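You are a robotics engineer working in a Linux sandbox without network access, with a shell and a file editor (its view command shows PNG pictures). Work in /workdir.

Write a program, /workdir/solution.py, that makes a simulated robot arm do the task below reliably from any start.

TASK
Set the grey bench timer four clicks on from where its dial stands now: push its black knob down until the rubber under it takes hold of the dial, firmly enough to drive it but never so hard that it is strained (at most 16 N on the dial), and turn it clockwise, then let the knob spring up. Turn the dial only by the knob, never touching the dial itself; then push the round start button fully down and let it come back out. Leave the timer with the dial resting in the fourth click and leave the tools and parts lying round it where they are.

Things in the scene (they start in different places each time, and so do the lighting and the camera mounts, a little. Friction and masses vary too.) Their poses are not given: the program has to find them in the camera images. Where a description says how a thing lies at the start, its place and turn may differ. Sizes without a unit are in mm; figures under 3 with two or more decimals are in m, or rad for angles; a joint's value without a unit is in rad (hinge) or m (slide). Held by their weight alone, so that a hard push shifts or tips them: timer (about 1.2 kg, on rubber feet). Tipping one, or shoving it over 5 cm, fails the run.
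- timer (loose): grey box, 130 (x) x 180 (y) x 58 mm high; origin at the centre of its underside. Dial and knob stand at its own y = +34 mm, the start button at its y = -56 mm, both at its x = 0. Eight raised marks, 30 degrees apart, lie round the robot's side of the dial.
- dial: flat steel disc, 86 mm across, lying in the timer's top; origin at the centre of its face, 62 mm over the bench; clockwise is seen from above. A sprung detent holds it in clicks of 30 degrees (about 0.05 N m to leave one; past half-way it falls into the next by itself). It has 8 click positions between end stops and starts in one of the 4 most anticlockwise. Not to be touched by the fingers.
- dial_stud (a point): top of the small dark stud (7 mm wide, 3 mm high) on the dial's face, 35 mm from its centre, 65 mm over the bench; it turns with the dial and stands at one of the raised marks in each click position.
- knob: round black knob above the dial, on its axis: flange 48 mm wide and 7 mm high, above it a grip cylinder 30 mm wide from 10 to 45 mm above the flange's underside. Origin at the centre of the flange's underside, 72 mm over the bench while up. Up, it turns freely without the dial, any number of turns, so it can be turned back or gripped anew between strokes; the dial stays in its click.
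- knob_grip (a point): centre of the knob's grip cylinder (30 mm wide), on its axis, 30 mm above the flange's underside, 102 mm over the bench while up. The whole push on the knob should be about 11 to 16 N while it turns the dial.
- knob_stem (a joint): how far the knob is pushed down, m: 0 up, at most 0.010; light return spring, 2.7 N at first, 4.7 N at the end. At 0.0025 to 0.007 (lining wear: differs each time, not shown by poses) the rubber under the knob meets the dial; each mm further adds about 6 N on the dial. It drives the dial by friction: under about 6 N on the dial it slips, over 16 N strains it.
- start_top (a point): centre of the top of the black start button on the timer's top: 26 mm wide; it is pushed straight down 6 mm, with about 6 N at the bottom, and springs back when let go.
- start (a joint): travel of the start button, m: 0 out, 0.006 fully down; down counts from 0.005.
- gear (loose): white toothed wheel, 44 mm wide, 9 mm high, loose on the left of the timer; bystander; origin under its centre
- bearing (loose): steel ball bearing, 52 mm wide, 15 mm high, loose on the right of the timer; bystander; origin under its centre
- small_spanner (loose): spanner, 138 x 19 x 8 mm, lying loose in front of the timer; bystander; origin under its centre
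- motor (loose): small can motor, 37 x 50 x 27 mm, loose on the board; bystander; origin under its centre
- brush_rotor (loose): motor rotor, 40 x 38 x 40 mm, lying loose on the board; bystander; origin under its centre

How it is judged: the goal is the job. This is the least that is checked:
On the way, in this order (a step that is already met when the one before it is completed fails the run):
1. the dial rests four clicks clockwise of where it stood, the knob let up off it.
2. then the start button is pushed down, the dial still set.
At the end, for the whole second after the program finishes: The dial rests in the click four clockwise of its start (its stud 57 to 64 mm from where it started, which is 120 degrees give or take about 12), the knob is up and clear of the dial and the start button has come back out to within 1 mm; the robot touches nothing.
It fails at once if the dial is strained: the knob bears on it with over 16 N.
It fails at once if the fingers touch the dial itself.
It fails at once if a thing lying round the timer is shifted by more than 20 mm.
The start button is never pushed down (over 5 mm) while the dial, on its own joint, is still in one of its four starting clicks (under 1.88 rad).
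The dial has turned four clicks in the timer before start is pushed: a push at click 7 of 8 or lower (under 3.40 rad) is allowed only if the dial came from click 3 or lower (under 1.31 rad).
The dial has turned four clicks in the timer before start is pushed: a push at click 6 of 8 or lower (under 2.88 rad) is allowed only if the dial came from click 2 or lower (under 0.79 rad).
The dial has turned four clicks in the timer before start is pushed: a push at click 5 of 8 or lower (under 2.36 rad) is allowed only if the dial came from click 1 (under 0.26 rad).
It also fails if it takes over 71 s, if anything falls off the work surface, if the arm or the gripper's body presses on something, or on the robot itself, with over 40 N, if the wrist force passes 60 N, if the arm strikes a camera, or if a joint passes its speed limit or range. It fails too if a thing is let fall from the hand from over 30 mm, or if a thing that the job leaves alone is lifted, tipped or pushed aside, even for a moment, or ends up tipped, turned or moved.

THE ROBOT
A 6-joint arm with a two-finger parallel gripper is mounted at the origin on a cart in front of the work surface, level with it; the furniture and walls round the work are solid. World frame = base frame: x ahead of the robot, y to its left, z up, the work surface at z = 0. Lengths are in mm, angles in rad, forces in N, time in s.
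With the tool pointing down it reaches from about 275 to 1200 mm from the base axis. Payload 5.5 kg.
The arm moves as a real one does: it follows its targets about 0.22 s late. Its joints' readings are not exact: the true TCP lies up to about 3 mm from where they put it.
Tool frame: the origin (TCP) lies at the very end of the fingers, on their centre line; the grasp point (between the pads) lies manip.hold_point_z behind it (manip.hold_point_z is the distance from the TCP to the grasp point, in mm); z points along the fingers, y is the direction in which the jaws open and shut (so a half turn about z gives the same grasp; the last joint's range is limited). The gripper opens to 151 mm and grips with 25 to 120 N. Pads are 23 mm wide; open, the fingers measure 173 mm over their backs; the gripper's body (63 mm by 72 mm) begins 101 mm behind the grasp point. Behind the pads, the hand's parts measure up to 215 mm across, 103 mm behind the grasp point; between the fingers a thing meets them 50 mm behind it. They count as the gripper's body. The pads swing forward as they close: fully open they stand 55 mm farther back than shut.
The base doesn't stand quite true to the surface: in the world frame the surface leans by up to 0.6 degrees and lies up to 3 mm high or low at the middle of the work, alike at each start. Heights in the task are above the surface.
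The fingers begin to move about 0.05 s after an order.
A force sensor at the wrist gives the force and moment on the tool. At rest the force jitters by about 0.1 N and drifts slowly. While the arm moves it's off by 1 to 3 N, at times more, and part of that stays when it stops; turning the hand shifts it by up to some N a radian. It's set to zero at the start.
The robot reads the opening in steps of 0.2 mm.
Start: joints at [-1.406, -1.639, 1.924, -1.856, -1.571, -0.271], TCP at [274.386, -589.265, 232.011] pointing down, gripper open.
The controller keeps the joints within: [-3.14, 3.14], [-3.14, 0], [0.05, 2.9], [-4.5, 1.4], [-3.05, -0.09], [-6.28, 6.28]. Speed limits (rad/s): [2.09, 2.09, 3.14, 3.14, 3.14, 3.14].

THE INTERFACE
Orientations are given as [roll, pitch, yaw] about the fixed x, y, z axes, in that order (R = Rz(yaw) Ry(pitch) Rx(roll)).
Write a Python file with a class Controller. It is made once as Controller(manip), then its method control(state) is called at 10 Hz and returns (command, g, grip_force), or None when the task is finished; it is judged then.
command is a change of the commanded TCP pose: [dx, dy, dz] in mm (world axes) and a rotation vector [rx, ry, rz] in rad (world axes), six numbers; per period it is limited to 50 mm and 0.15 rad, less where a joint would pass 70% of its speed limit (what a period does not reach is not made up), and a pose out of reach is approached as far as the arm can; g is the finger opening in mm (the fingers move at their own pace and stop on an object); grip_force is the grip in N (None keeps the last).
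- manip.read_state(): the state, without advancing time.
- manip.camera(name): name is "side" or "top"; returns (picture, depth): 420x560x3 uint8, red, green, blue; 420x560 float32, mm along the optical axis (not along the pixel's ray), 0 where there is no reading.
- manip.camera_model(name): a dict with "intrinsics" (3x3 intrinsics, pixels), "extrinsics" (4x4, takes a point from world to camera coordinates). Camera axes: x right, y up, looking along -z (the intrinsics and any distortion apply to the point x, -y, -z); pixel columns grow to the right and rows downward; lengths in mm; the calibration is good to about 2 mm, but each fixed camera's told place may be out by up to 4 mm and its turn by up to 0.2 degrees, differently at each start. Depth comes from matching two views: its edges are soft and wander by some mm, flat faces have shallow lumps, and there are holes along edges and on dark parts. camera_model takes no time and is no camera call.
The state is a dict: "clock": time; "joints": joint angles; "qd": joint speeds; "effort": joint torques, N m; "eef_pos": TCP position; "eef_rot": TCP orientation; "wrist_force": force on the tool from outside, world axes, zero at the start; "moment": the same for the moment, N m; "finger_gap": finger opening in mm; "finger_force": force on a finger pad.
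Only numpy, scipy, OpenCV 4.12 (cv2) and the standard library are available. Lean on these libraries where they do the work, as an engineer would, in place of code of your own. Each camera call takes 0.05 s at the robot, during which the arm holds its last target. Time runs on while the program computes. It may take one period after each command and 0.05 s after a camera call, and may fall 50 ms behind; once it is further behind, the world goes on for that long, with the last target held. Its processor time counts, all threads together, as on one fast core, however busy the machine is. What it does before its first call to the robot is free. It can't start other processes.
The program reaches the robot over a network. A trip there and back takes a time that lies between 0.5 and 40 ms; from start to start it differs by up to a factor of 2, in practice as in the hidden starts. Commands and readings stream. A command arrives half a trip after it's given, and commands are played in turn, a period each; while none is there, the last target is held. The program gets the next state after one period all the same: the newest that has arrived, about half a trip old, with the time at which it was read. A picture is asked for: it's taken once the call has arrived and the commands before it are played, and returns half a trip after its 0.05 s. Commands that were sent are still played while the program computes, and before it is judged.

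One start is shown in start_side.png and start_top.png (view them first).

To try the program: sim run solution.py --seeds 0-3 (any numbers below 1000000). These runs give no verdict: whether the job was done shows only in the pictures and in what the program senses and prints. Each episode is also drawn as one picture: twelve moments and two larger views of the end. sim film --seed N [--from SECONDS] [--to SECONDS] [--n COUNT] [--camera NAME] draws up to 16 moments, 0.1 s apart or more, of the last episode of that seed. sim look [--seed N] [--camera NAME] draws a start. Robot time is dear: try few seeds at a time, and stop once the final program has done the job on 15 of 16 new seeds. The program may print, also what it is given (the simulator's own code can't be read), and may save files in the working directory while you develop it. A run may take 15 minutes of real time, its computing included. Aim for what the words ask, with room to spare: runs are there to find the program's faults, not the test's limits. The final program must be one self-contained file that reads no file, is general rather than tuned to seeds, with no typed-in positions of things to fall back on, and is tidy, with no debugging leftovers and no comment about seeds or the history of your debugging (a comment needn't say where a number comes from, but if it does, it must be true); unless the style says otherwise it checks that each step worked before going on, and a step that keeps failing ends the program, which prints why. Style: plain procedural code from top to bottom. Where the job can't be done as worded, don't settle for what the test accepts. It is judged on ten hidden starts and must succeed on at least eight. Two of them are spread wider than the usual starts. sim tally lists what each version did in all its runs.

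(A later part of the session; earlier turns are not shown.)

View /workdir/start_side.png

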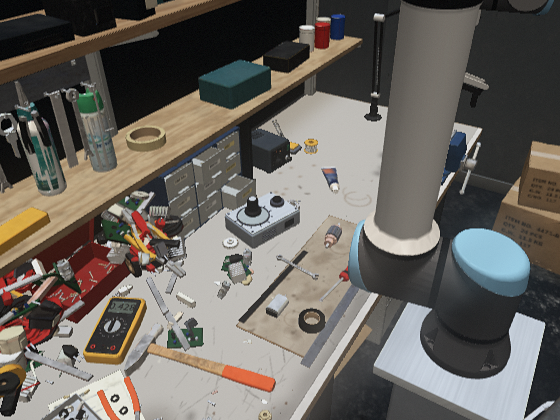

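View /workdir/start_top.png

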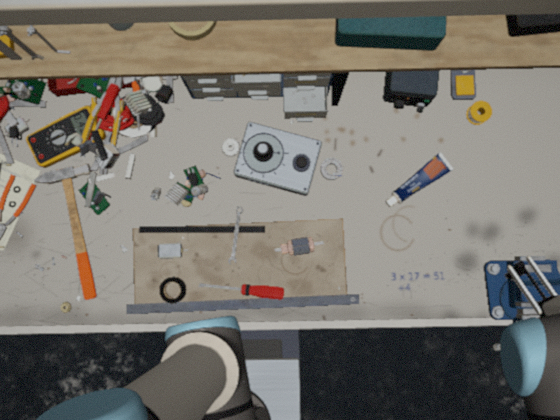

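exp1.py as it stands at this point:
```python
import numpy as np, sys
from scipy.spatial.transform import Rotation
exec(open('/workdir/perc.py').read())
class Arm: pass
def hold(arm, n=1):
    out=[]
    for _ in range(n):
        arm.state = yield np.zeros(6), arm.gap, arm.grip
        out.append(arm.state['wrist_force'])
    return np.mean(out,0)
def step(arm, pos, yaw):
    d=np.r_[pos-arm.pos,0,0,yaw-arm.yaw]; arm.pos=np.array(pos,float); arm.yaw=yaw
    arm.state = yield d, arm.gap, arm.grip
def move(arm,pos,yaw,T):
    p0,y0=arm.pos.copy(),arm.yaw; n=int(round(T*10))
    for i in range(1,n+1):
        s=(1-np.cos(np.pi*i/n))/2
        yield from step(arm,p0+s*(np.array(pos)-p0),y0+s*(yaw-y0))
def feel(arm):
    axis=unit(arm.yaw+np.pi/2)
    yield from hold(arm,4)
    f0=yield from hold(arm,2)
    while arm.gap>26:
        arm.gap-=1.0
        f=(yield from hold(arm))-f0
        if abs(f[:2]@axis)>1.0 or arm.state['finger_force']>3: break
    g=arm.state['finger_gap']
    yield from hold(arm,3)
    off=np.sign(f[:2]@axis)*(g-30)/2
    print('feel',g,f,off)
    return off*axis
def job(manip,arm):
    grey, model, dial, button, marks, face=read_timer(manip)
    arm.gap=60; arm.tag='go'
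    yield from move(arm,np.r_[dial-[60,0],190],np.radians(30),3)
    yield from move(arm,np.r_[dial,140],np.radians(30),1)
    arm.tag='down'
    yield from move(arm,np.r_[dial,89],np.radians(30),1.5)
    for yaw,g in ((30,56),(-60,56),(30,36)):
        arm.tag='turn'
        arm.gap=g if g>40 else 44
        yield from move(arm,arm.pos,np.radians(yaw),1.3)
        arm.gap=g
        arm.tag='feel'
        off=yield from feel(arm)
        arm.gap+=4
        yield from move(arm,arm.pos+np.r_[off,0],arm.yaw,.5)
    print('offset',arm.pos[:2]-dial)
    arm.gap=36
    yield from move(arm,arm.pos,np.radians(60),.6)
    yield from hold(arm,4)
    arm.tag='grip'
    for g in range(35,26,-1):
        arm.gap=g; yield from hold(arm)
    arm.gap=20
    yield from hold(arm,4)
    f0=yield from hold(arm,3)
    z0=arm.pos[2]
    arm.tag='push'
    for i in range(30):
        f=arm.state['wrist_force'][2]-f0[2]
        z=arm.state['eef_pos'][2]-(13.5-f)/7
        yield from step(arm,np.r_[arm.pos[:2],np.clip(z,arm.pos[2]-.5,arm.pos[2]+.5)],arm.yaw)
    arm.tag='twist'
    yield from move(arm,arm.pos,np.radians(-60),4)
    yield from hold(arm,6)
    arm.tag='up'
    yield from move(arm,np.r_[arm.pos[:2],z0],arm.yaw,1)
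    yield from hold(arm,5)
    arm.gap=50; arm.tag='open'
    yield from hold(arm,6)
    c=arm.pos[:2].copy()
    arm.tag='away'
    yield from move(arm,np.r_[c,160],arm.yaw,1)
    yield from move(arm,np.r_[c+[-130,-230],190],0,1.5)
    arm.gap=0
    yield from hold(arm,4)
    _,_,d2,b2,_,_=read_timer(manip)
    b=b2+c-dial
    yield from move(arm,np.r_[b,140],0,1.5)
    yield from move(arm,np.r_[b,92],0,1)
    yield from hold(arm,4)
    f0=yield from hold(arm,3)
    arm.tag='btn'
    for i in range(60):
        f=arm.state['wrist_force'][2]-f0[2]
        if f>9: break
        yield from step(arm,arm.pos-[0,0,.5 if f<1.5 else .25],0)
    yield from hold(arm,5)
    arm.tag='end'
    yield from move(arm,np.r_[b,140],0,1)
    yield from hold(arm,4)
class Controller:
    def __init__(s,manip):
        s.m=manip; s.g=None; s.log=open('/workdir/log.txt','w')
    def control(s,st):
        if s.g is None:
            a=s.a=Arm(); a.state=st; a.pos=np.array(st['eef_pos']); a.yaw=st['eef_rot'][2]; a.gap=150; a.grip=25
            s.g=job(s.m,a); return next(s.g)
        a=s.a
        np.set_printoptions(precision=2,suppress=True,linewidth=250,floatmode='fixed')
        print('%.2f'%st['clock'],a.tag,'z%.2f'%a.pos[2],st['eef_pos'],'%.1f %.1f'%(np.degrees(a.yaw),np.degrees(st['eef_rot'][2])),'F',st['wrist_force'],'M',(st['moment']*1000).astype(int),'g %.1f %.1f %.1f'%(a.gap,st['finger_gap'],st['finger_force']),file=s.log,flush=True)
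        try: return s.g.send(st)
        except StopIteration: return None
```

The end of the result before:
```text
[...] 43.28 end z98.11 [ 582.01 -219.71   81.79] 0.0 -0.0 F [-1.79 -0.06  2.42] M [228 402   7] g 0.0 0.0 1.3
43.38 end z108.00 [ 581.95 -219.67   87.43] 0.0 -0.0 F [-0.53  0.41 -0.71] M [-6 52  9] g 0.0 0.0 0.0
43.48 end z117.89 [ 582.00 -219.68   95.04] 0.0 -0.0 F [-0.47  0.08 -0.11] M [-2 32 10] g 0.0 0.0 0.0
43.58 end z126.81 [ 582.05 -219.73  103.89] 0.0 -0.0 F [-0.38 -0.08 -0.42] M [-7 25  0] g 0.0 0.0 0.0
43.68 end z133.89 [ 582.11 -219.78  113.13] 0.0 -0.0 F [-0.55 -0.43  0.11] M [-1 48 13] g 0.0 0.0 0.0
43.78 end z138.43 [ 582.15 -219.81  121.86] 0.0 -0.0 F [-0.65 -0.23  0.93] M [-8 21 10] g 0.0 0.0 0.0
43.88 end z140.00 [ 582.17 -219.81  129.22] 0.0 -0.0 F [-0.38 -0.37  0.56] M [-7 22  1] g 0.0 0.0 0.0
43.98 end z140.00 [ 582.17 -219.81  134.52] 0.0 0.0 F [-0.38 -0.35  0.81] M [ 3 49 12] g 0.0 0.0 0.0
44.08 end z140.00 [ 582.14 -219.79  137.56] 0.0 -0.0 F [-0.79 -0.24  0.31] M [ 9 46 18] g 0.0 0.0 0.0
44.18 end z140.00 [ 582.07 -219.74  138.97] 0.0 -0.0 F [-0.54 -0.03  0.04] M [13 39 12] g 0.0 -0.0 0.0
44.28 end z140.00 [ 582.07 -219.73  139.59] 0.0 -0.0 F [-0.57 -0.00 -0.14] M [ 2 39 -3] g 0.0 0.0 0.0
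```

View /workdir/pics/film_9_0.png

```bash
cd /workdir; python3 - <<'E'
s=open('exp1.py').read()
a=s.index("    arm.tag='grip'"); b=s.index("    arm.tag='up'")
s=s[:a]+'''    f0=yield from hold(arm,3)
    arm.tag='grip'
    for g in range(35,26,-1):
        arm.gap=g; yield from hold(arm)
    arm.gap=20
    yield from hold(arm,2)
    z0=arm.pos[2]
    def servo(F,dyaw,gz):
        e=arm.state['wrist_force']-f0-[0,0,F]
        yield from step(arm,arm.pos+np.clip(e*[.01,.01,gz],-.5,.5),arm.yaw+dyaw)
    arm.tag='push'
    for i in range(35): yield from servo(15,0,.04)
    for F,v,ang in ((15,15,-60),(15,45,-60),(12.3,15,60),(12.3,45,60),(15,25,-120)):
        arm.tag='set'
        for i in range(10): yield from servo(F,0,.03)
        arm.tag='tw%g_%g'%(F,v)
        n=int(abs(ang)/v*10)
        for i in range(n): yield from servo(F,np.radians(ang/n),.015)
    yield from hold(arm,6)
'''+s[b:]
a=s.index("    b=b2+c-dial"); b=s.index("class Controller")
s=s[:a]+s[b:]
s=s.replace("np.radians(yaw),1.3)","np.radians(yaw),1.8)")
open('exp2.py','w').write(s)
E
sim run exp2.py --seeds 3; grep -E "grip|push|set|tw" log.txt | cut -c1-130
```

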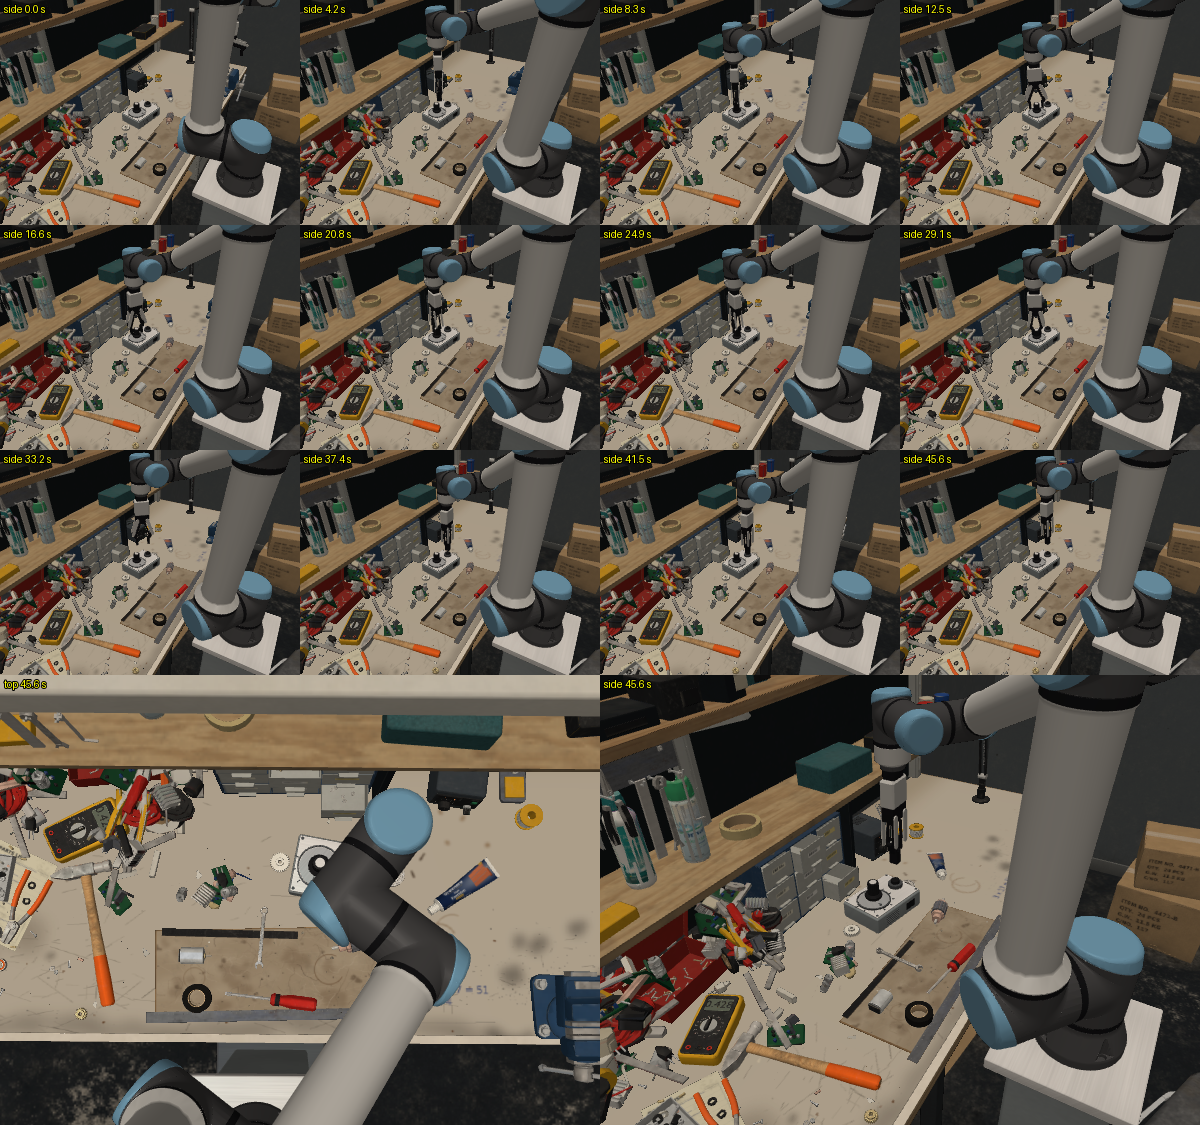

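```text
seed 3: ran (53.74 s, 0.11 s of it while the program computed)
  peaks (forces smoothed over 0.04 s; joint_speed as a share of its limit): {'wrist_N': 15.53, 'joint_speed': 0.48}
  printed:
    misfit 28.530934467489033 198 64.45112854966249
    [ 600.6 -159.3] [-2.2  1.2] 89.4 -87.2 [ 0.33 -0.   -0.   -0.   -0.    0.01  0.    0.01] 0 0.0
      ring [153. 154. 155. 156. 155. 152. 146. 136. 125. 119. 122. 134. 150. 163.
     170. 173.] btn [ 71.  69.  69.  64.  56.  51.  56.  65.  70.  82. 116. 153. 173. 178.
     177.]
      btn h 78.22019920705236
    feel 35.327999999999996 [-2.21  3.18  2.87] 2.663999999999998
    feel 36.288000000000004 [2.52 2.06 1.92] 3.144000000000002
    feel 30.336000000000002 [-1.88  2.73  2.79] 0.16800000000000104
    offset [1.31 4.02]
    misfit 26.598404368524598 200 64.72062704998496
    [ 599.70 -158.70] [-2.20  0.80] 89.7 -87.1 [ 0.01  0.01  0.00 -0.01  0.00 -0.00 -0.00  0.31] 7 1.5000000000000002
      ring [163.00 164.00 165.00 165.00 164.00 161.00 153.00 142.00 131.00 125.00 130.00 143.00 159.00 172.00 180.00 183.00] btn [ 76.00  77.00  75.00  70.00  62.00  57.00  62.00  70.00  76.00  89.00 124.00 162.00 183.00 188.00 187.00]
      btn h 78.17194860294023
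seed 3 drawn, picture: /workdir/pics/film_10_3.png
1 run
21.55 grip z89.00 [ 601.89 -155.28   89.01] 60.0 60.0 F [-0.27 -0.23 -0.09] M [-3 16  1] g 35.0 35.3 0.0
21.65 grip z89.00 [ 601.88 -155.27   88.99] 60.0 60.0 F [-0.28 -0.34 -0.19] M [-19  13   4] g 34.0 34.4 0.0
21.75 grip z89.00 [ 601.89 -155.27   89.00] 60.0 60.0 F [-0.27 -0.21 -0.04] M [-9  0  9] g 33.0 33.4 0.0
21.85 grip z89.00 [ 601.89 -155.28   89.00] 60.0 60.0 F [-0.18 -0.28 -0.07] M [-1 21  8] g 32.0 32.3 0.0
21.95 grip z89.00 [ 601.89 -155.28   89.00] 60.0 60.0 F [-0.25 -0.26 -0.01] M [22 28 -7] g 31.0 31.3 0.0
22.05 grip z89.00 [ 601.88 -155.28   89.00] 60.0 60.0 F [-0.86  0.12  0.76] M [127 267  -6] g 30.0 30.3 0.8
22.15 grip z89.00 [ 601.89 -155.27   89.03] 60.0 60.0 F [-1.33  0.34  2.51] M [271 463   0] g 29.0 29.6 14.4
22.25 grip z89.00 [ 601.91 -155.27   89.10] 60.0 60.0 F [-1.63  0.65  2.52] M [300 571  -1] g 28.0 29.2 24.9
22.35 grip z89.00 [ 601.91 -155.28   89.10] 60.0 60.0 F [-1.66  0.54  2.65] M [282 568  -5] g 27.0 29.2 24.9
22.45 grip z89.00 [ 601.91 -155.27   89.09] 60.0 60.0 F [-1.73  0.50  2.68] M [295 565  -9] g 20.0 29.2 24.9
22.55 grip z89.00 [ 601.91 -155.28   89.10] 60.0 60.0 F [-1.52  0.47  2.55] M [302 579   0] g 20.0 29.2 24.9
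22.65 push z88.51 [ 601.91 -155.28   89.10] 60.0 60.0 F [-1.62  0.46  2.77] M [306 567  -1] g 20.0 29.2 24.9
22.75 push z88.02 [ 601.91 -155.28   88.99] 60.0 60.0 F [-1.53  0.66  2.67] M [313 581 -11] g 20.0 29.2 24.9
22.85 push z87.53 [ 601.91 -155.28   88.70] 60.0 60.0 F [-1.52  0.69  2.75] M [293 563  -5] g 20.0 29.2 24.9
22.95 push z87.04 [ 601.90 -155.27   88.31] 60.0 60.0 F [-1.48  0.55  3.08] M [280 563  -2] g 20.0 29.2 24.9
23.05 push z86.57 [ 601.90 -155.28   87.86] 60.0 60.0 F [-1.41  0.49  2.86] M [285 530   0] g 20.0 29.2 24.9
23.15 push z86.09 [ 601.91 -155.28   87.41] 60.0 60.0 F [-1.33  0.56  2.86] M [266 527   0] g 20.0 29.2 24.9
23.25 push z85.61 [ 601.90 -155.28   86.95] 60.0 60.0 F [-1.39  0.70  3.05] M [239 525   0] g 20.0 29.2 25.0
23.35 push z85.13 [ 601.90 -155.29   86.49] 60.0 60.0 F [-1.29  0.38  3.15] M [242 534 -13] g 20.0 29.2 25.0
23.45 push z84.66 [ 601.89 -155.27   86.00] 60.0 60.0 F [-1.40  0.59  3.07] M [229 521  -1] g 20.0 29.2 25.0
23.55 push z84.19 [ 601.90 -155.28   85.56] 60.0 60.0 F [-1.69  0.78  4.50] M [327 688  -4] g 20.0 29.2 25.1
23.65 push z83.77 [ 601.93 -155.28   85.17] 60.0 60.0 F [-2.46  1.18  6.25] M [471 993  -7] g 20.0 29.2 25.4
23.75 push z83.43 [ 601.95 -155.30   84.78] 60.0 60.0 F [-3.32  1.58  7.93] M [ 630 1291   -3] g 20.0 29.2 25.6
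23.85 push z83.15 [ 601.98 -155.32   84.44] 60.0 60.0 F [-4.11  1.96  9.58] M [ 775 1557   -6] g 20.0 29.2 25.8
23.95 push z82.93 [ 601.98 -155.32   84.13] 60.0 60.0 F [-4.66  2.25 11.21] M [ 876 1773    6] g 20.0 29.2 25.9
24.05 push z82.79 [ 602.00 -155.32   83.90] 60.0 60.0 F [-4.81  2.40 12.30] M [ 951 1935  -11] g 20.0 29.2 26.0
24.15 push z82.68 [ 601.99 -155.33   83.71] 60.0 60.0 F [-5.27  2.50 13.00] M [1008 2040    6] g 20.0 29.2 26.1
24.25 push z82.60 [ 602.00 -155.34   83.58] 60.0 60.0 F [-5.32  2.59 13.66] M [1038 2079  -18] g 20.0 29.2 26.2
24.35 push z82.55 [ 601.99 -155.33   83.48] 60.0 60.0 F [-5.25  2.62 14.06] M [1025 2069   -8] g 20.0 29.2 26.2
24.45 push z82.52 [ 601.98 -155.32   83.43] 60.0 60.0 F [-5.22  2.40 14.32] M [1002 2035  -21] g 20.0 29.2 26.3
24.55 push z82.50 [ 601.97 -155.31   83.40] 60.0 60.0 F [-5.10  2.40 14.45] M [ 960 1976  -10] g 20.0 29.2 26.3
24.65 push z82.48 [ 601.96 -155.30   83.37] 60.0 60.0 F [-4.78  2.33 14.56] M [ 924 1901   -8] g 20.0 29.2 26.3
24.75 push z82.46 [ 601.94 -155.29   83.37] 60.0 60.0 F [-4.68  2.19 14.59] M [ 882 1805   -2] g 20.0 29.2 26.3
24.85 push z82.45 [ 601.93 -155.29   83.37] 60.0 60.0 F [-4.44  2.05 14.63] M [ 841 1712    0] g 20.0 29.2 26.3
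24.95 push z82.44 [ 601.91 -155.30   83.37] 60.0 60.0 F [-4.16  1.95 14.54] M [ 777 1616   -5] g 20.0 29.2 26.3
25.05 push z82.43 [ 601.91 -155.30   83.39] 60.0 60.0 F [-4.01  1.89 14.46] M [ 725 1525   -2] g 20.0 29.2 26.3
25.15 push z82.41 [ 601.88 -155.27   83.38] 60.0 60.0 F [-3.67  1.84 14.50] M [ 683 1445  -15] g 20.0 29.2 26.3
25.25 push z82.39 [ 601.88 -155.28   83.39] 60.0 60.0 F [-3.43  1.72 14.31] M [ 653 1365   -2] g 20.0 29.2 26.3
25.35 push z82.37 [ 601.87 -155.27   83.39] 60.0 60.0 F [-3.33  1.52 14.27] M [ 600 1283   -1] g 20.0 29.2 26.3
25.45 push z82.34 [ 601.85 -155.26   83.38] 60.0 60.0 F [-3.18  1.45 14.36] M [ 545 1207    2] g 20.0 29.2 26.3
25.55 push z82.32 [ 601.84 -155.27   83.38] 60.0 60.0 F [-3.06  1.38 14.34] M [ 528 1157    1] g 20.0 29.2 26.3
25.65 push z82.30 [ 601.83 -155.26   83.37] 60.0 60.0 F [-2.91  1.28 14.37] M [ 490 1100   -2] g 20.0 29.2 26.3
25.75 push z82.28 [ 601.82 -155.26   83.37] 60.0 60.0 F [-2.76  1.28 14.31] M [ 474 1044   -3] g 20.0 29.2 26.3
25.85 push z82.25 [ 601.82 -155.25   83.37] 60.0 60.0 F [-2.66  1.09 14.40] M [ 451 1007    1] g 20.0 29.2 26.3
25.95 push z82.23 [ 601.82 -155.25   83.36] 60.0 60.0 F [-2.53  1.16 14.37] M [425 967   0] g 20.0 29.2 26.3
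26.05 push z82.21 [ 601.81 -155.25   83.36] 60.0 60.0 F [-2.45  0.98 14.45] M [405 918  -3] g 20.0 29.2 26.3
26.15 set z82.20 [ 601.79 -155.23   83.33] 60.0 60.0 F [-2.27  1.05 14.44] M [380 870   1] g 20.0 29.2 26.3
26.25 set z82.18 [ 601.80 -155.24   83.35] 60.0 60.0 F [-2.22  0.96 14.48] M [357 828 -15] g 20.0 29.2 26.3
26.35 set z82.17 [ 601.79 -155.23   83.33] 60.0 60.0 F [-2.20  0.96 14.46] M [336 787  -4] g 20.0 29.2 26.3
26.45 set z82.16 [ 601.77 -155.22   83.31] 60.0 60.0 F [-2.03  0.87 14.45] M [296 769   2] g 20.0 29.2 26.3
26.55 set z82.14 [ 601.77 -155.22   83.32] 60.0 60.0 F [-2.01  0.73 14.49] M [294 723   3] g 20.0 29.2 26.3
26.65 set z82.13 [ 601.77 -155.23   83.32] 60.0 60.0 F [-2.00  0.64 14.44] M [274 675   7] g 20.0 29.2 26.3
26.75 set z82.11 [ 601.76 -155.22   83.30] 60.0 60.0 F [-1.73  0.69 14.56] M [264 650 -12] g 20.0 29.2 26.3
26.85 set z82.10 [ 601.75 -155.21   83.31] 60.0 60.0 F [-1.68  0.69 14.45] M [239 613  -7] g 20.0 29.2 26.3
26.95 set z82.09 [ 601.76 -155.22   83.31] 60.0 60.0 F [-1.58  0.58 14.51] M [228 592   3] g 20.0 29.2 26.3
27.05 set z82.08 [ 601.76 -155.21   83.30] 60.0 60.0 F [-1.53  0.57 14.56] M [209 560   1] g 20.0 29.2 26.3
27.15 tw15_15 z82.07 [ 601.75 -155.20   83.29] 58.5 60.0 F [-1.50  0.50 14.44] M [201 537   1] g 20.0 29.2 26.3
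27.25 tw15_15 z82.07 [ 601.74 -155.21   83.30] 57.0 59.6 F [-1.51  0.72 14.34] M [182 515  35] g 20.0 29.2 26.3
27.35 tw15_15 z82.06 [ 601.73 -155.19   83.28] 55.5 58.7 F [-1.59  0.54 14.61] M [171 498  45] g 20.0 29.2 26.3
27.45 tw15_15 z82.05 [ 601.73 -155.20   83.28] 54.0 57.5 F [-1.37  0.52 14.31] M [171 485  46] g 20.0 29.2 26.3
27.55 tw15_15 z82.04 [ 601.73 -155.19   83.29] 52.5 56.1 F [-1.42  0.45 13.92] M [182 461  39] g 20.0 29.2 26.3
27.65 tw15_15 z82.03 [ 601.72 -155.18   83.29] 51.0 54.7 F [-1.24  0.08 14.42] M [163 450  38] g 20.0 29.2 26.3
27.75 tw15_15 z82.02 [ 601.73 -155.18   83.29] 49.5 53.2 F [-1.42  0.25 14.72] M [174 445  30] g 20.0 29.2 26.3
27.85 tw15_15 z82.02 [ 601.71 -155.17   83.27] 48.0 51.7 F [-1.14  0.20 14.64] M [168 435  26] g 20.0 29.2 26.3
27.95 tw15_15 z82.01 [ 601.70 -155.18   83.26] 46.5 50.2 F [-1.05  0.28 14.42] M [184 425   6] g 20.0 29.2 26.3
28.05 tw15_15 z82.01 [ 601.70 -155.17   83.27] 45.0 48.7 F [-1.28  0.37 14.65] M [180 400  12] g 20.0 29.2 26.3
28.15 tw15_15 z82.00 [ 601.70 -155.16   83.26] 43.5 47.2 F [-0.83  0.37 14.21] M [179 393  13] g 20.0 29.2 26.3
28.25 tw15_15 z81.99 [ 601.69 -155.17   83.26] 42.0 45.7 F [-0.98  0.02 14.30] M [187 385  14] g 20.0 29.2 26.3
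28.35 tw15_15 z81.98 [ 601.69 -155.16   83.26] 40.5 44.2 F [-1.18  0.39 15.04] M [196 377  11] g 20.0 29.2 26.3
28.45 tw15_15 z81.99 [ 601.68 -155.15   83.25] 39.0 42.7 F [-0.84  0.71 14.50] M [202 384   4] g 20.0 29.2 26.3
28.55 tw15_15 z81.98 [ 601.68 -155.14   83.24] 37.5 41.2 F [-0.96  0.50 14.54] M [206 362  -4] g 20.0 29.2 26.3
28.65 tw15_15 z81.97 [ 601.67 -155.14   83.24] 36.0 39.7 F [-1.01  0.24 14.41] M [211 355  -7] g 20.0 29.2 26.3
28.75 tw15_15 z81.97 [ 601.66 -155.13   83.24] 34.5 38.2 F [-0.65  0.50 14.68] M [229 340  -5] g 20.0 29.2 26.3
28.85 tw15_15 z81.96 [ 601.67 -155.13   83.24] 33.0 36.7 F [-1.08  0.42 14.75] M [227 334 -26] g 20.0 29.2 26.3
28.95 tw15_15 z81.96 [ 601.66 -155.11   83.22] 31.5 35.2 F [-0.92  0.09 14.63] M [237 325 -26] g 20.0 29.2 26.3
29.05 tw15_15 z81.96 [ 601.66 -155.11   83.23] 30.0 33.7 F [-0.95  0.56 14.67] M [246 320 -33] g 20.0 29.2 26.3
29.15 tw15_15 z81.95 [ 601.65 -155.11   83.23] 28.5 32.2 F [-1.07  0.73 14.55] M [245 303 -24] g 20.0 29.2 26.3
29.25 tw15_15 z81.95 [ 601.66 -155.09   83.22] 27.0 30.7 F [-0.91  0.86 14.97] M [238 297 -31] g 20.0 29.2 26.3
29.35 tw15_15 z81.95 [ 601.65 -155.09   83.22] 25.5 29.2 F [-0.71  0.23 14.92] M [241 297  36] g 20.0 29.2 26.3
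29.45 tw15_15 z81.95 [ 601.65 -155.07   83.23] 24.0 27.7 F [-0.59  0.65 15.07] M [224 293  40] g 20.0 29.2 26.3
29.55 tw15_15 z81.95 [ 601.64 -155.08   83.22] 22.5 26.2 F [-1.05  0.47 14.71] M [230 276  36] g 20.0 29.2 26.3
29.65 tw15_15 z81.95 [ 601.65 -155.08   83.24] 21.0 24.7 F [-0.83  0.51 14.32] M [203 279  28] g 20.0 29.2 26.3
29.75 tw15_15 z81.94 [ 601.64 -155.06   83.22] 19.5 23.2 F [-0.43  0.51 14.48] M [222 254  27] g 20.0 29.2 26.3
29.85 tw15_15 z81.93 [ 601.64 -155.05   83.22] 18.0 21.7 F [-0.49  0.46 14.57] M [209 245  38] g 20.0 29.2 26.3
29.95 tw15_15 z81.93 [ 601.64 -155.06   83.23] 16.5 20.2 F [-0.49  0.45 14.99] M [211 230  35] g 20.0 29.2 26.3
30.05 tw15_15 z81.93 [ 601.64 -155.04   83.22] 15.0 18.7 F [-0.51  0.61 14.84] M [217 235  10] g 20.0 29.2 26.3
30.15 tw15_15 z81.93 [ 601.64 -155.05   83.22] 13.5 17.2 F [-0.90  0.50 14.78] M [228 235  13] g 20.0 29.2 26.3
30.25 tw15_15 z81.93 [ 601.63 -155.02   83.21] 12.0 15.7 F [-0.91  0.49 14.90] M [205 220  12] g 20.0 29.2 26.3
30.35 tw15_15 z81.93 [ 601.63 -155.04   83.22] 10.5 14.2 F [-0.86  0.23 14.90] M [199 218  11] g 20.0 29.2 26.3
30.45 tw15_15 z81.93 [ 601.62 -155.01   83.20] 9.0 12.7 F [-0.36  0.12 14.64] M [215 204   3] g 20.0 29.2 26.3
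30.55 tw15_15 z81.92 [ 601.63 -155.01   83.21] 7.5 11.2 F [-0.49  0.23 14.53] M [210 199 -11] g 20.0 29.2 26.3
30.65 tw15_15 z81.92 [ 601.61 -155.00   83.20] 6.0 9.7 F [-0.55  0.23 15.01] M [216 191 -20] g 20.0 29.2 26.3
30.75 tw15_15 z81.92 [ 601.63 -155.01   83.22] 4.5 8.2 F [-0.45  0.37 14.87] M [228 187 -19] g 20.0 29.2 26.3
30.85 tw15_15 z81.92 [ 601.63 -155.00   83.22] 3.0 6.7 F [-0.55  0.70 14.93] M [228 173 -23] g 20.0 29.2 26.3
30.95 tw15_15 z81.92 [ 601.63 -154.99   83.21] 1.5 5.2 F [-0.62  0.60 14.90] M [233 178 -40] g 20.0 29.2 26.3
31.05 tw15_15 z81.92 [ 601.63 -154.99   83.21] -0.0 3.7 F [-0.29  0.32 14.88] M [236 161 -22] g 20.0 29.2 26.3
31.15 set z81.92 [ 601.63 -154.98   83.22] -0.0 2.2 F [-0.43  0.43 14.89] M [241 151 -23] g 20.0 29.2 26.3
31.25 set z81.92 [ 601.62 -154.97   83.20] -0.0 1.1 F [-0.73  0.77 14.73] M [231 147 -42] g 20.0 29.2 26.3
31.35 set z81.91 [ 601.63 -154.98   83.22] -0.0 0.5 F [-0.54  0.48 14.53] M [204 136 -29] g 20.0 29.2 26.3
31.45 set z81.90 [ 601.62 -154.96   83.20] -0.0 0.2 F [-0.35  0.39 14.65] M [199 144 -13] g 20.0 29.2 26.3
31.55 set z81.89 [ 601.63 -154.96   83.21] -0.0 0.1 F [-0.43  0.59 14.62] M [173 147   2] g 20.0 29.2 26.3
31.65 set z81.88 [ 601.63 -154.95   83.20] -0.0 0.0 F [-0.58  0.46 14.79] M [156 137  -3] g 20.0 29.2 26.3
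31.75 set z81.88 [ 601.62 -154.96   83.19] -0.0 0.0 F [-0.42  0.33 14.66] M [151 135  -6] g 20.0 29.2 26.3
31.85 set z81.87 [ 601.62 -154.96   83.19] -0.0 0.0 F [-0.51  0.33 14.68] M [129 145  -3] g 20.0 29.2 26.3
31.95 set z81.86 [ 601.63 -154.95   83.19] -0.0 0.0 F [-0.37  0.29 14.84] M [127 133  14] g 20.0 29.2 26.3
32.05 set z81.86 [ 601.63 -154.96   83.18] -0.0 0.0 F [-0.48  0.28 14.68] M [100 142   7] g 20.0 29.2 26.3
32.15 tw15_45 z81.86 [ 601.63 -154.96   83.20] -4.6 -0.0 F [-0.67  0.28 14.75] M [ 91 146  26] g 20.0 29.2 26.3
32.25 tw15_45 z81.86 [ 601.64 -154.95   83.19] -9.2 -1.1 F [-0.45  0.08 14.61] M [ 85 155  48] g 20.0 29.2 26.3
32.35 tw15_45 z81.85 [ 601.63 -154.94   83.18] -13.8 -3.9 F [-0.50  0.04 14.75] M [116 127  49] g 20.0 29.2 26.3
32.45 tw15_45 z81.85 [ 601.63 -154.94   83.18] -18.5 -7.6 F [-0.50  0.04 14.77] M [141 109  27] g 20.0 29.2 26.3
32.55 tw15_45 z81.85 [ 601.63 -154.91   83.18] -23.1 -11.9 F [-0.68  0.16 14.35] M [189  86  23] g 20.0 29.2 26.3
32.65 tw15_45 z81.84 [ 601.65 -154.91   83.18] -27.7 -16.3 F [ 0.07  0.36 14.99] M [215  62  16] g 20.0 29.2 26.3
32.75 tw15_45 z81.84 [ 601.66 -154.90   83.18] -32.3 -20.9 F [-0.17  0.90 15.00] M [277  11  -4] g 20.0 29.2 26.3
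32.85 tw15_45 z81.84 [ 601.65 -154.89   83.17] -36.9 -25.5 F [-0.34  1.01 14.90] M [291 -17 -17] g 20.0 29.2 26.3
32.95 tw15_45 z81.84 [ 601.66 -154.86   83.17] -41.5 -30.1 F [-0.10 -0.04 14.87] M [298 -58  36] g 20.0 29.2 26.3
33.05 tw15_45 z81.84 [ 601.68 -154.86   83.19] -46.2 -34.7 F [ 0.30  0.41 14.83] M [321 -87  39] g 20.0 29.2 26.3
33.15 tw15_45 z81.84 [ 601.67 -154.83   83.16] -50.8 -39.3 F [-0.23  0.60 14.58] M [ 345 -124   26] g 20.0 29.2 26.3
33.25 tw15_45 z81.83 [ 601.69 -154.83   83.18] -55.4 -43.9 F [ 0.41  0.97 14.78] M [ 367 -163    9] g 20.0 29.2 26.3
33.35 tw15_45 z81.83 [ 601.70 -154.82   83.18] -60.0 -48.5 F [ 0.39 -0.09 15.16] M [ 367 -200   -7] g 20.0 29.2 26.3
33.45 set z81.92 [ 601.72 -154.83   83.18] -60.0 -53.1 F [ 0.79  0.50 14.73] M [ 376 -223  -24] g 20.0 29.2 26.3
33.55 set z82.00 [ 601.72 -154.81   83.20] -60.0 -56.6 F [ 0.87  0.42 15.13] M [ 360 -259  -25] g 20.0 29.2 26.3
33.65 set z82.08 [ 601.73 -154.81   83.25] -60.0 -58.5 F [ 0.87  1.21 14.44] M [ 320 -304  -37] g 20.0 29.2 26.3
33.75 set z82.15 [ 601.72 -154.80   83.30] -60.0 -59.3 F [ 0.92  0.72 14.06] M [ 291 -323  -39] g 20.0 29.2 26.2
33.85 set z82.21 [ 601.73 -154.79   83.36] -60.0 -59.7 F [ 0.70  0.93 13.70] M [ 232 -360   -9] g 20.0 29.2 26.2
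33.95 set z82.25 [ 601.74 -154.78   83.42] -60.0 -59.9 F [ 0.89  0.46 13.34] M [ 194 -366    4] g 20.0 29.2 26.2
< truncated lines 145-146 >
... [ 0.88  0.24 13.02] M [  89 -382    6] g 20.0 29.2 26.1
34.25 set z82.34 [ 601.74 -154.77   83.53] -60.0 -60.0 F [ 0.94  0.23 12.85] M [  55 -390    9] g 20.0 29.2 26.1
34.35 set z82.36 [ 601.74 -154.76   83.55] -60.0 -60.0 F [ 1.04  0.15 12.77] M [  29 -388    0] g 20.0 29.2 26.1
34.45 tw12.3_15 z82.37 [ 601.75 -154.76   83.58] -58.5 -60.0 F [ 0.95  0.10 12.76] M [ -13 -353   -9] g 20.0 29.2 26.1
34.55 tw12.3_15 z82.38 [ 601.72 -154.76   83.58] -57.0 -59.6 F [ 1.03 -0.12 12.62] M [ -21 -332  -30] g 20.0 29.2 26.1
34.65 tw12.3_15 z82.38 [ 601.74 -154.76   83.58] -55.5 -58.7 F [ 0.71  0.07 12.47] M [ -51 -304  -53] g 20.0 29.2 26.1
34.75 tw12.3_15 z82.39 [ 601.74 -154.76   83.60] -54.0 -57.5 F [ 0.53 -0.19 12.67] M [ -66 -283  -38] g 20.0 29.2 26.1
34.85 tw12.3_15 z82.39 [ 601.75 -154.76   83.60] -52.5 -56.1 F [ 0.52 -0.22 12.64] M [ -90 -213  -34] g 20.0 29.2 26.1
34.95 tw12.3_15 z82.40 [ 601.74 -154.76   83.60] -51.0 -54.7 F [ 0.54 -0.12 12.66] M [-103 -178  -36] g 20.0 29.2 26.1
35.05 tw12.3_15 z82.41 [ 601.75 -154.76   83.60] -49.5 -53.2 F [ 0.09  0.08 12.54] M [-114 -150  -37] g 20.0 29.2 26.1
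35.15 tw12.3_15 z82.41 [ 601.74 -154.76   83.60] -48.0 -51.7 F [ 0.22 -0.30 12.90] M [-145 -115  -39] g 20.0 29.2 26.1
35.25 tw12.3_15 z82.42 [ 601.74 -154.76   83.61] -46.5 -50.2 F [ 0.03 -0.21 12.26] M [-157  -80  -28] g 20.0 29.2 26.1
35.35 tw12.3_15 z82.42 [ 601.73 -154.76   83.60] -45.0 -48.7 F [ 0.63 -0.36 12.73] M [-175  -77  -35] g 20.0 29.2 26.1
35.45 tw12.3_15 z82.43 [ 601.74 -154.76   83.61] -43.5 -47.2 F [-0.13 -0.37 12.44] M [-170  -41  -19] g 20.0 29.2 26.1
35.55 tw12.3_15 z82.43 [ 601.74 -154.76   83.61] -42.0 -45.7 F [-0.26 -0.17 12.79] M [-210  -22  -23] g 20.0 29.2 26.1
35.65 tw12.3_15 z82.44 [ 601.72 -154.76   83.60] -40.5 -44.2 F [-0.06 -0.64 12.64] M [-218   -3   -7] g 20.0 29.2 26.1
35.75 tw12.3_15 z82.45 [ 601.73 -154.76   83.61] -39.0 -42.7 F [ 0.18 -0.95 12.44] M [-224   22    1] g 20.0 29.2 26.1
35.85 tw12.3_15 z82.45 [ 601.72 -154.77   83.61] -37.5 -41.2 F [-0.33 -0.73 12.30] M [-244   33    0] g 20.0 29.2 26.1
35.95 tw12.3_15 z82.45 [ 601.72 -154.78   83.61] -36.0 -39.7 F [-0.44 -0.32 12.86] M [-246   58    4] g 20.0 29.2 26.1
36.05 tw12.3_15 z82.46 [ 601.72 -154.78   83.63] -34.5 -38.2 F [-0.26 -0.75 12.55] M [-251   73   11] g 20.0 29.2 26.1
36.15 tw12.3_15 z82.47 [ 601.71 -154.80   83.62] -33.0 -36.7 F [-0.53 -0.58 12.47] M [-263   82   10] g 20.0 29.2 26.1
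36.25 tw12.3_15 z82.47 [ 601.71 -154.80   83.63] -31.5 -35.2 F [-0.41 -0.38 12.54] M [-272   98   25] g 20.0 29.2 26.1
36.35 tw12.3_15 z82.48 [ 601.71 -154.80   83.62] -30.0 -33.7 F [-0.36 -0.69 12.59] M [-305  106   29] g 20.0 29.2 26.1
36.45 tw12.3_15 z82.48 [ 601.70 -154.80   83.63] -28.5 -32.2 F [-0.55 -1.10 12.51] M [-306  116   35] g 20.0 29.2 26.1
36.55 tw12.3_15 z82.49 [ 601.71 -154.81   83.65] -27.0 -30.7 F [-0.40 -0.85 12.26] M [-323  136   33] g 20.0 29.2 26.1
36.65 tw12.3_15 z82.49 [ 601.69 -154.82   83.63] -25.5 -29.2 F [-0.65 -0.71 12.64] M [-276  127  -27] g 20.0 29.2 26.1
36.75 tw12.3_15 z82.50 [ 601.69 -154.81   83.63] -24.0 -27.7 F [-0.50 -0.93 12.27] M [-299  138  -38] g 20.0 29.2 26.1
36.85 tw12.3_15 z82.50 [ 601.70 -154.84   83.65] -22.5 -26.2 F [-0.94 -0.89 12.25] M [-335  145  -37] g 20.0 29.2 26.1
36.95 tw12.3_15 z82.50 [ 601.67 -154.84   83.64] -21.0 -24.7 F [-0.26 -0.86 12.31] M [-358  127  -50] g 20.0 29.2 26.0
37.05 tw12.3_15 z82.50 [ 601.67 -154.85   83.64] -19.5 -23.2 F [-0.55 -1.19 12.43] M [-356  138  -43] g 20.0 29.2 26.0
37.15 tw12.3_15 z82.50 [ 601.67 -154.86   83.64] -18.0 -21.7 F [-0.21 -1.03 12.37] M [-378  161  -42] g 20.0 29.2 26.0
37.25 tw12.3_15 z82.50 [ 601.67 -154.87   83.65] -16.5 -20.2 F [-0.46 -0.76 12.29] M [-391  172  -28] g 20.0 29.2 26.0
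37.35 tw12.3_15 z82.51 [ 601.67 -154.88   83.65] -15.0 -18.7 F [-0.33 -0.96 12.74] M [-415  181  -35] g 20.0 29.2 26.0
37.45 tw12.3_15 z82.51 [ 601.67 -154.90   83.65] -13.5 -17.2 F [-0.11 -1.30 12.66] M [-472  160  -31] g 20.0 29.2 26.0
37.55 tw12.3_15 z82.52 [ 601.65 -154.90   83.65] -12.0 -15.7 F [-0.25 -1.14 12.25] M [-436  186  -27] g 20.0 29.2 26.0
37.65 tw12.3_15 z82.52 [ 601.66 -154.92   83.65] -10.5 -14.2 F [-0.19 -1.37 12.66] M [-469  208  -38] g 20.0 29.2 26.0
37.75 tw12.3_15 z82.53 [ 601.66 -154.92   83.66] -9.0 -12.7 F [-0.55 -1.07 12.13] M [-444  220  -44] g 20.0 29.2 26.0
37.85 tw12.3_15 z82.53 [ 601.64 -154.92   83.66] -7.5 -11.2 F [-0.74 -1.33 12.42] M [-458  227  -40] g 20.0 29.2 26.0
37.95 tw12.3_15 z82.53 [ 601.65 -154.94   83.66] -6.0 -9.7 F [-0.64 -0.88 12.02] M [-444  210  -33] g 20.0 29.2 26.0
38.05 tw12.3_15 z82.53 [ 601.65 -154.94   83.66] -4.5 -8.2 F [-0.38 -1.22 12.46] M [-439  216  -40] g 20.0 29.2 26.0
38.15 tw12.3_15 z82.53 [ 601.64 -154.95   83.67] -3.0 -6.7 F [-0.64 -1.09 12.15] M [-439  232  -32] g 20.0 29.2 26.0
38.25 tw12.3_15 z82.53 [ 601.64 -154.95   83.66] -1.5 -5.2 F [-0.73 -1.07 12.53] M [-420  216  -37] g 20.0 29.2 26.0
38.35 tw12.3_15 z82.53 [ 601.64 -154.96   83.66] 0.0 -3.7 F [-0.84 -0.77 12.07] M [-401  190  -38] g 20.0 29.2 26.0
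38.45 set z82.53 [ 601.63 -154.97   83.67] 0.0 -2.2 F [-0.97 -0.86 12.26] M [-384  213  -34] g 20.0 29.2 26.0
38.55 set z82.53 [ 601.63 -154.97   83.66] 0.0 -1.1 F [-0.45 -1.19 12.45] M [-387  203  -35] g 20.0 29.2 26.0
38.65 set z82.54 [ 601.63 -154.99   83.66] 0.0 -0.5 F [-0.56 -1.04 12.34] M [-363  174  -21] g 20.0 29.2 26.0
38.75 set z82.54 [ 601.63 -154.97   83.66] 0.0 -0.2 F [-0.54 -0.87 12.07] M [-384  170  -24] g 20.0 29.2 26.0
38.85 set z82.54 [ 601.63 -154.99   83.67] 0.0 -0.1 F [-0.47 -0.94 12.06] M [-347  161  -29] g 20.0 29.2 26.0
38.95 set z82.53 [ 601.63 -154.99   83.67] 0.0 -0.0 F [-0.61 -0.76 12.21] M [-317  132  -39] g 20.0 29.2 26.0
39.05 set z82.53 [ 601.63 -155.00   83.67] 0.0 -0.0 F [-0.41 -0.78 12.21] M [-292  139  -26] g 20.0 29.2 26.0
39.15 set z82.53 [ 601.63 -154.99   83.67] 0.0 -0.0 F [-0.49 -0.68 12.28] M [-284  117  -39] g 20.0 29.2 26.0
39.25 set z82.54 [ 601.62 -155.00   83.66] 0.0 -0.0 F [-0.46 -0.55 12.29] M [-261  122  -25] g 20.0 29.2 26.0
39.35 set z82.54 [ 601.61 -154.99   83.66] 0.0 -0.0 F [-0.32 -0.70 12.19] M [-274  101  -22] g 20.0 29.2 26.0
39.45 tw12.3_45 z82.54 [ 601.64 -155.00   83.68] 4.6 0.0 F [-0.35 -0.67 12.20] M [-246  111  -31] g 20.0 29.2 26.0
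39.55 tw12.3_45 z82.54 [ 601.62 -155.00   83.67] 9.2 1.1 F [-0.32 -0.55 12.21] M [-279  102  -25] g 20.0 29.2 26.0
39.65 tw12.3_45 z82.54 [ 601.62 -155.02   83.67] 13.8 3.9 F [-0.63 -0.17 11.91] M [-283  133  -22] g 20.0 29.2 26.0
39.75 tw12.3_45 z82.53 [ 601.62 -155.02   83.67] 18.5 7.6 F [-0.81 -0.69 12.37] M [-320  128  -65] g 20.0 29.2 26.0
39.85 tw12.3_45 z82.54 [ 601.62 -155.04   83.67] 23.1 11.9 F [-1.21 -1.01 11.49] M [-363  117  -46] g 20.0 29.2 26.0
39.95 tw12.3_45 z82.53 [ 601.61 -155.05   83.67] 27.7 16.3 F [-0.66 -0.96 11.93] M [-384  142  -51] g 20.0 29.2 26.0
40.05 tw12.3_45 z82.52 [ 601.61 -155.07   83.66] 32.3 20.9 F [-0.59 -1.03 12.22] M [-432  106  -58] g 20.0 29.2 26.0
40.15 tw12.3_45 z82.52 [ 601.62 -155.09   83.68] 36.9 25.5 F [-0.54 -1.73 12.10] M [-424   90  -31] g 20.0 29.2 26.0
40.25 tw12.3_45 z82.52 [ 601.62 -155.08   83.68] 41.5 30.1 F [-0.64 -0.80 12.25] M [-463   65  -39] g 20.0 29.2 26.0
40.35 tw12.3_45 z82.52 [ 601.63 -155.11   83.68] 46.2 34.7 F [-0.26 -1.24 11.91] M [-467   53  -41] g 20.0 29.2 26.0
40.45 tw12.3_45 z82.52 [ 601.62 -155.13   83.68] 50.8 39.3 F [-0.03 -1.29 12.14] M [-522   13  -53] g 20.0 29.2 26.0
40.55 tw12.3_45 z82.51 [ 601.63 -155.12   83.68] 55.4 43.9 F [-0.72 -1.47 11.94] M [-513   20  -43] g 20.0 29.2 26.0
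40.65 tw12.3_45 z82.51 [ 601.64 -155.14   83.68] 60.0 48.5 F [-0.70 -1.34 12.11] M [-537  -17  -32] g 20.0 29.2 26.0
40.75 set z82.43 [ 601.65 -155.16   83.69] 60.0 53.1 F [-0.18 -1.52 12.01] M [-543  -56  -32] g 20.0 29.2 26.0
40.85 set z82.34 [ 601.65 -155.17   83.67] 60.0 56.6 F [-0.03 -0.71 12.59] M [-483  -62  -35] g 20.0 29.2 26.0
40.95 set z82.27 [ 601.67 -155.19   83.63] 60.0 58.5 F [ 0.41 -1.28 12.34] M [-477  -49  -35] g 20.0 29.2 26.0
41.05 set z82.19 [ 601.66 -155.19   83.58] 60.0 59.3 F [-0.35 -1.26 12.52] M [-428   24  -40] g 20.0 29.2 26.1
41.15 set z82.12 [ 601.67 -155.19   83.51] 60.0 59.7 F [-0.35 -1.14 12.90] M [-379   74  -45] g 20.0 29.2 26.1
41.25 set z82.06 [ 601.69 -155.20   83.45] 60.0 59.9 F [-0.37 -0.97 13.27] M [-334  142  -46] g 20.0 29.2 26.1
41.35 set z82.01 [ 601.68 -155.20   83.38] 60.0 59.9 F [-0.49 -0.89 13.45] M [-278  192  -52] g 20.0 29.2 26.2
41.45 set z81.97 [ 601.68 -155.21   83.33] 60.0 60.0 F [-0.63 -0.79 13.66] M [-224  223  -61] g 20.0 29.2 26.2
41.55 set z81.93 [ 601.69 -155.22   83.28] 60.0 60.0 F [-0.75 -0.48 13.79] M [-195  282  -45] g 20.0 29.2 26.2
41.65 set z81.90 [ 601.69 -155.21   83.24] 60.0 60.0 F [-0.80 -0.34 14.06] M [-162  295  -52] g 20.0 29.2 26.2
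41.75 tw15_25 z81.88 [ 601.69 -155.23   83.22] 57.5 60.0 F [-0.83 -0.61 14.17] M [-131  306  -37] g 20.0 29.2 26.2
41.85 tw15_25 z81.87 [ 601.70 -155.23   83.19] 55.0 59.4 F [-0.97 -0.65 14.37] M [-107  334   -3] g 20.0 29.2 26.3
41.95 tw15_25 z81.86 [ 601.70 -155.25   83.18] 52.5 57.9 F [-0.89  0.12 14.70] M [  5 394  42] g 20.0 29.2 26.3
42.05 tw15_25 z81.86 [ 601.68 -155.22   83.14] 50.0 55.9 F [-1.30 -0.44 14.71] M [-70 361  44] g 20.0 29.2 26.3
42.15 tw15_25 z81.86 [ 601.67 -155.22   83.14] 47.5 53.6 F [-0.73  0.12 14.58] M [-53 382  43] g 20.0 29.2 26.3
42.25 tw15_25 z81.85 [ 601.67 -155.22   83.13] 45.0 51.2 F [-1.10  0.10 14.55] M [-27 375  25] g 20.0 29.2 26.3
42.35 tw15_25 z81.85 [ 601.67 -155.22   83.13] 42.5 48.7 F [-1.47  0.10 14.67] M [ -1 372  20] g 20.0 29.2 26.3
42.45 tw15_25 z81.84 [ 601.66 -155.21   83.12] 40.0 46.2 F [-0.72 -0.15 14.25] M [ 12 353  16] g 20.0 29.2 26.3
42.55 tw15_25 z81.84 [ 601.65 -155.20   83.12] 37.5 43.7 F [-1.16 -0.37 14.97] M [ 39 345   8] g 20.0 29.2 26.3
42.65 tw15_25 z81.84 [ 601.64 -155.19   83.11] 35.0 41.2 F [-1.36  0.31 15.13] M [ 68 349   9] g 20.0 29.2 26.3
42.75 tw15_25 z81.84 [ 601.65 -155.19   83.12] 32.5 38.7 F [-1.06  0.16 14.73] M [ 89 332   1] g 20.0 29.2 26.3
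42.85 tw15_25 z81.84 [ 601.63 -155.18   83.11] 30.0 36.2 F [-0.99  0.06 14.31] M [106 332  -6] g 20.0 29.2 26.3
42.95 tw15_25 z81.83 [ 601.63 -155.18   83.11] 27.5 33.7 F [-0.87  0.89 14.53] M [127 317 -37] g 20.0 29.2 26.3
43.05 tw15_25 z81.82 [ 601.62 -155.17   83.10] 25.0 31.2 F [-1.36  0.35 14.50] M [154 296 -26] g 20.0 29.2 26.3
43.15 tw15_25 z81.82 [ 601.62 -155.15   83.10] 22.5 28.7 F [-0.68  0.60 14.88] M [147 293 -27] g 20.0 29.2 26.3
43.25 tw15_25 z81.82 [ 601.61 -155.15   83.09] 20.0 26.2 F [-0.68  0.38 14.74] M [181 287  52] g 20.0 29.2 26.3
43.35 tw15_25 z81.81 [ 601.62 -155.14   83.10] 17.5 23.7 F [-1.04  0.45 14.27] M [184 263  40] g 20.0 29.2 26.3
43.45 tw15_25 z81.80 [ 601.61 -155.13   83.09] 15.0 21.2 F [-1.05  0.10 14.94] M [212 244  46] g 20.0 29.2 26.3
43.55 tw15_25 z81.80 [ 601.62 -155.12   83.09] 12.5 18.7 F [-0.73  0.63 14.49] M [242 234  28] g 20.0 29.2 26.3
43.65 tw15_25 z81.80 [ 601.60 -155.10   83.08] 10.0 16.2 F [-0.38  0.14 15.02] M [257 230  13] g 20.0 29.2 26.3
43.75 tw15_25 z81.80 [ 601.60 -155.10   83.08] 7.5 13.7 F [-0.64  0.55 15.19] M [268 215  16] g 20.0 29.2 26.3
43.85 tw15_25 z81.80 [ 601.61 -155.09   83.09] 5.0 11.2 F [-0.51  0.56 14.89] M [290 190   7] g 20.0 29.2 26.3
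43.95 tw15_25 z81.80 [ 601.61 -155.08   83.09] 2.5 8.7 F [-0.82  0.29 14.48] M [323 173  -7] g 20.0 29.2 26.3
44.05 tw15_25 z81.80 [ 601.60 -155.06   83.08] 0.0 6.2 F [-0.57  0.79 14.52] M [334 161 -16] g 20.0 29.2 26.3
44.15 tw15_25 z81.79 [ 601.61 -155.05   83.09] -2.5 3.7 F [-0.37  0.99 14.75] M [366 141 -12] g 20.0 29.2 26.3
44.25 tw15_25 z81.79 [ 601.61 -155.04   83.09] -5.0 1.2 F [-0.62  0.90 14.86] M [367 115 -16] g 20.0 29.2 26.3
44.35 tw15_25 z81.79 [ 601.61 -155.03   83.08] -7.5 -1.3 F [-0.11  1.28 14.61] M [393  89 -20] g 20.0 29.2 26.3
44.45 tw15_25 z81.78 [ 601.62 -155.01   83.08] -10.0 -3.8 F [-0.54  0.78 14.99] M [411  75  44] g 20.0 29.2 26.3
44.55 tw15_25 z81.78 [ 601.62 -154.99   83.08] -12.5 -6.3 F [-0.63  1.20 14.82] M [441  70  42] g 20.0 29.2 26.3
44.65 tw15_25 z81.78 [ 601.61 -154.97   83.07] -15.0 -8.8 F [ 0.03  0.86 14.95] M [435  43  41] g 20.0 29.2 26.3
44.75 tw15_25 z81.78 [ 601.62 -154.97   83.07] -17.5 -11.3 F [-0.24  0.94 15.04] M [473  27  19] g 20.0 29.2 26.3
44.85 tw15_25 z81.79 [ 601.64 -154.95   83.09] -20.0 -13.8 F [-0.15  0.96 14.70] M [498   0  25] g 20.0 29.2 26.3
44.95 tw15_25 z81.78 [ 601.62 -154.92   83.07] -22.5 -16.3 F [-0.13  0.87 14.71] M [506 -18  19] g 20.0 29.2 26.3
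45.05 tw15_25 z81.78 [ 601.63 -154.91   83.06] -25.0 -18.8 F [ 0.00  1.57 14.62] M [486 -22   8] g 20.0 29.2 26.3
45.15 tw15_25 z81.77 [ 601.65 -154.92   83.09] -27.5 -21.3 F [ 0.24  1.16 14.10] M [477 -28  -6] g 20.0 29.2 26.3
45.25 tw15_25 z81.76 [ 601.65 -154.91   83.09] -30.0 -23.8 F [ 0.43  1.11 14.78] M [487 -55 -10] g 20.0 29.2 26.3
45.35 tw15_25 z81.76 [ 601.65 -154.88   83.07] -32.5 -26.3 F [ 0.39  1.34 14.78] M [466 -56 -11] g 20.0 29.2 26.3
45.45 tw15_25 z81.76 [ 601.66 -154.88   83.08] -35.0 -28.8 F [ 0.11  1.38 15.17] M [448 -54 -22] g 20.0 29.2 26.3
45.55 tw15_25 z81.76 [ 601.68 -154.87   83.08] -37.5 -31.3 F [ 0.05  0.64 14.92] M [433 -69 -28] g 20.0 29.2 26.3
45.65 tw15_25 z81.76 [ 601.68 -154.87   83.08] -40.0 -33.8 F [-0.05  0.83 15.21] M [419 -86  46] g 20.0 29.2 26.3
45.75 tw15_25 z81.77 [ 601.68 -154.86   83.07] -42.5 -36.3 F [-0.02  0.69 15.06] M [391 -78  50] g 20.0 29.2 26.3
45.85 tw15_25 z81.77 [ 601.69 -154.84   83.07] -45.0 -38.8 F [ 0.19  0.88 15.02] M [382 -98  34] g 20.0 29.2 26.3
45.95 tw15_25 z81.77 [ 601.69 -154.83   83.07] -47.5 -41.3 F [ 0.02  1.10 14.87] M [ 358 -101   30] g 20.0 29.2 26.3
46.05 tw15_25 z81.77 [ 601.70 -154.83   83.08] -50.0 -43.8 F [ 0.52  1.10 14.95] M [ 363 -110   25] g 20.0 29.2 26.3
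46.15 tw15_25 z81.77 [ 601.71 -154.81   83.09] -52.5 -46.3 F [ 0.10  0.97 14.50] M [ 334 -145   18] g 20.0 29.2 26.3
46.25 tw15_25 z81.76 [ 601.72 -154.81   83.08] -55.0 -48.8 F [-0.04  1.05 14.79] M [ 332 -142    3] g 20.0 29.2 26.3
46.35 tw15_25 z81.76 [ 601.72 -154.82   83.10] -57.5 -51.3 F [ 0.10  1.14 14.62] M [ 312 -150   12] g 20.0 29.2 26.3
46.45 tw15_25 z81.76 [ 601.74 -154.81   83.10] -60.0 -53.8 F [ 0.08  0.55 14.48] M [ 286 -154  -12] g 20.0 29.2 26.3
46.55 tw15_25 z81.76 [ 601.75 -154.79   83.10] -60.0 -56.3 F [ 0.23  0.53 14.22] M [ 276 -170   -9] g 20.0 29.2 26.3
46.65 tw15_25 z81.76 [ 601.75 -154.80   83.09] -60.0 -58.2 F [ 0.10  0.49 14.67] M [ 247 -187  -13] g 20.0 29.2 26.3
46.75 tw15_25 z81.76 [ 601.76 -154.80   83.10] -60.0 -59.2 F [ 0.18  0.74 14.73] M [ 242 -187  -31] g 20.0 29.2 26.3
46.85 tw15_25 z81.76 [ 601.77 -154.79   83.11] -60.0 -59.6 F [ 0.48  0.54 14.55] M [ 236 -199  -33] g 20.0 29.2 26.3
46.95 tw15_25 z81.76 [ 601.76 -154.79   83.10] -60.0 -59.8 F [ 0.42  0.53 14.39] M [ 232 -199  -26] g 20.0 29.2 26.3
47.05 tw15_25 z81.76 [ 601.76 -154.78   83.09] -60.0 -59.9 F [ 0.47  0.64 14.59] M [ 251 -185  -36] g 20.0 29.2 26.3
```

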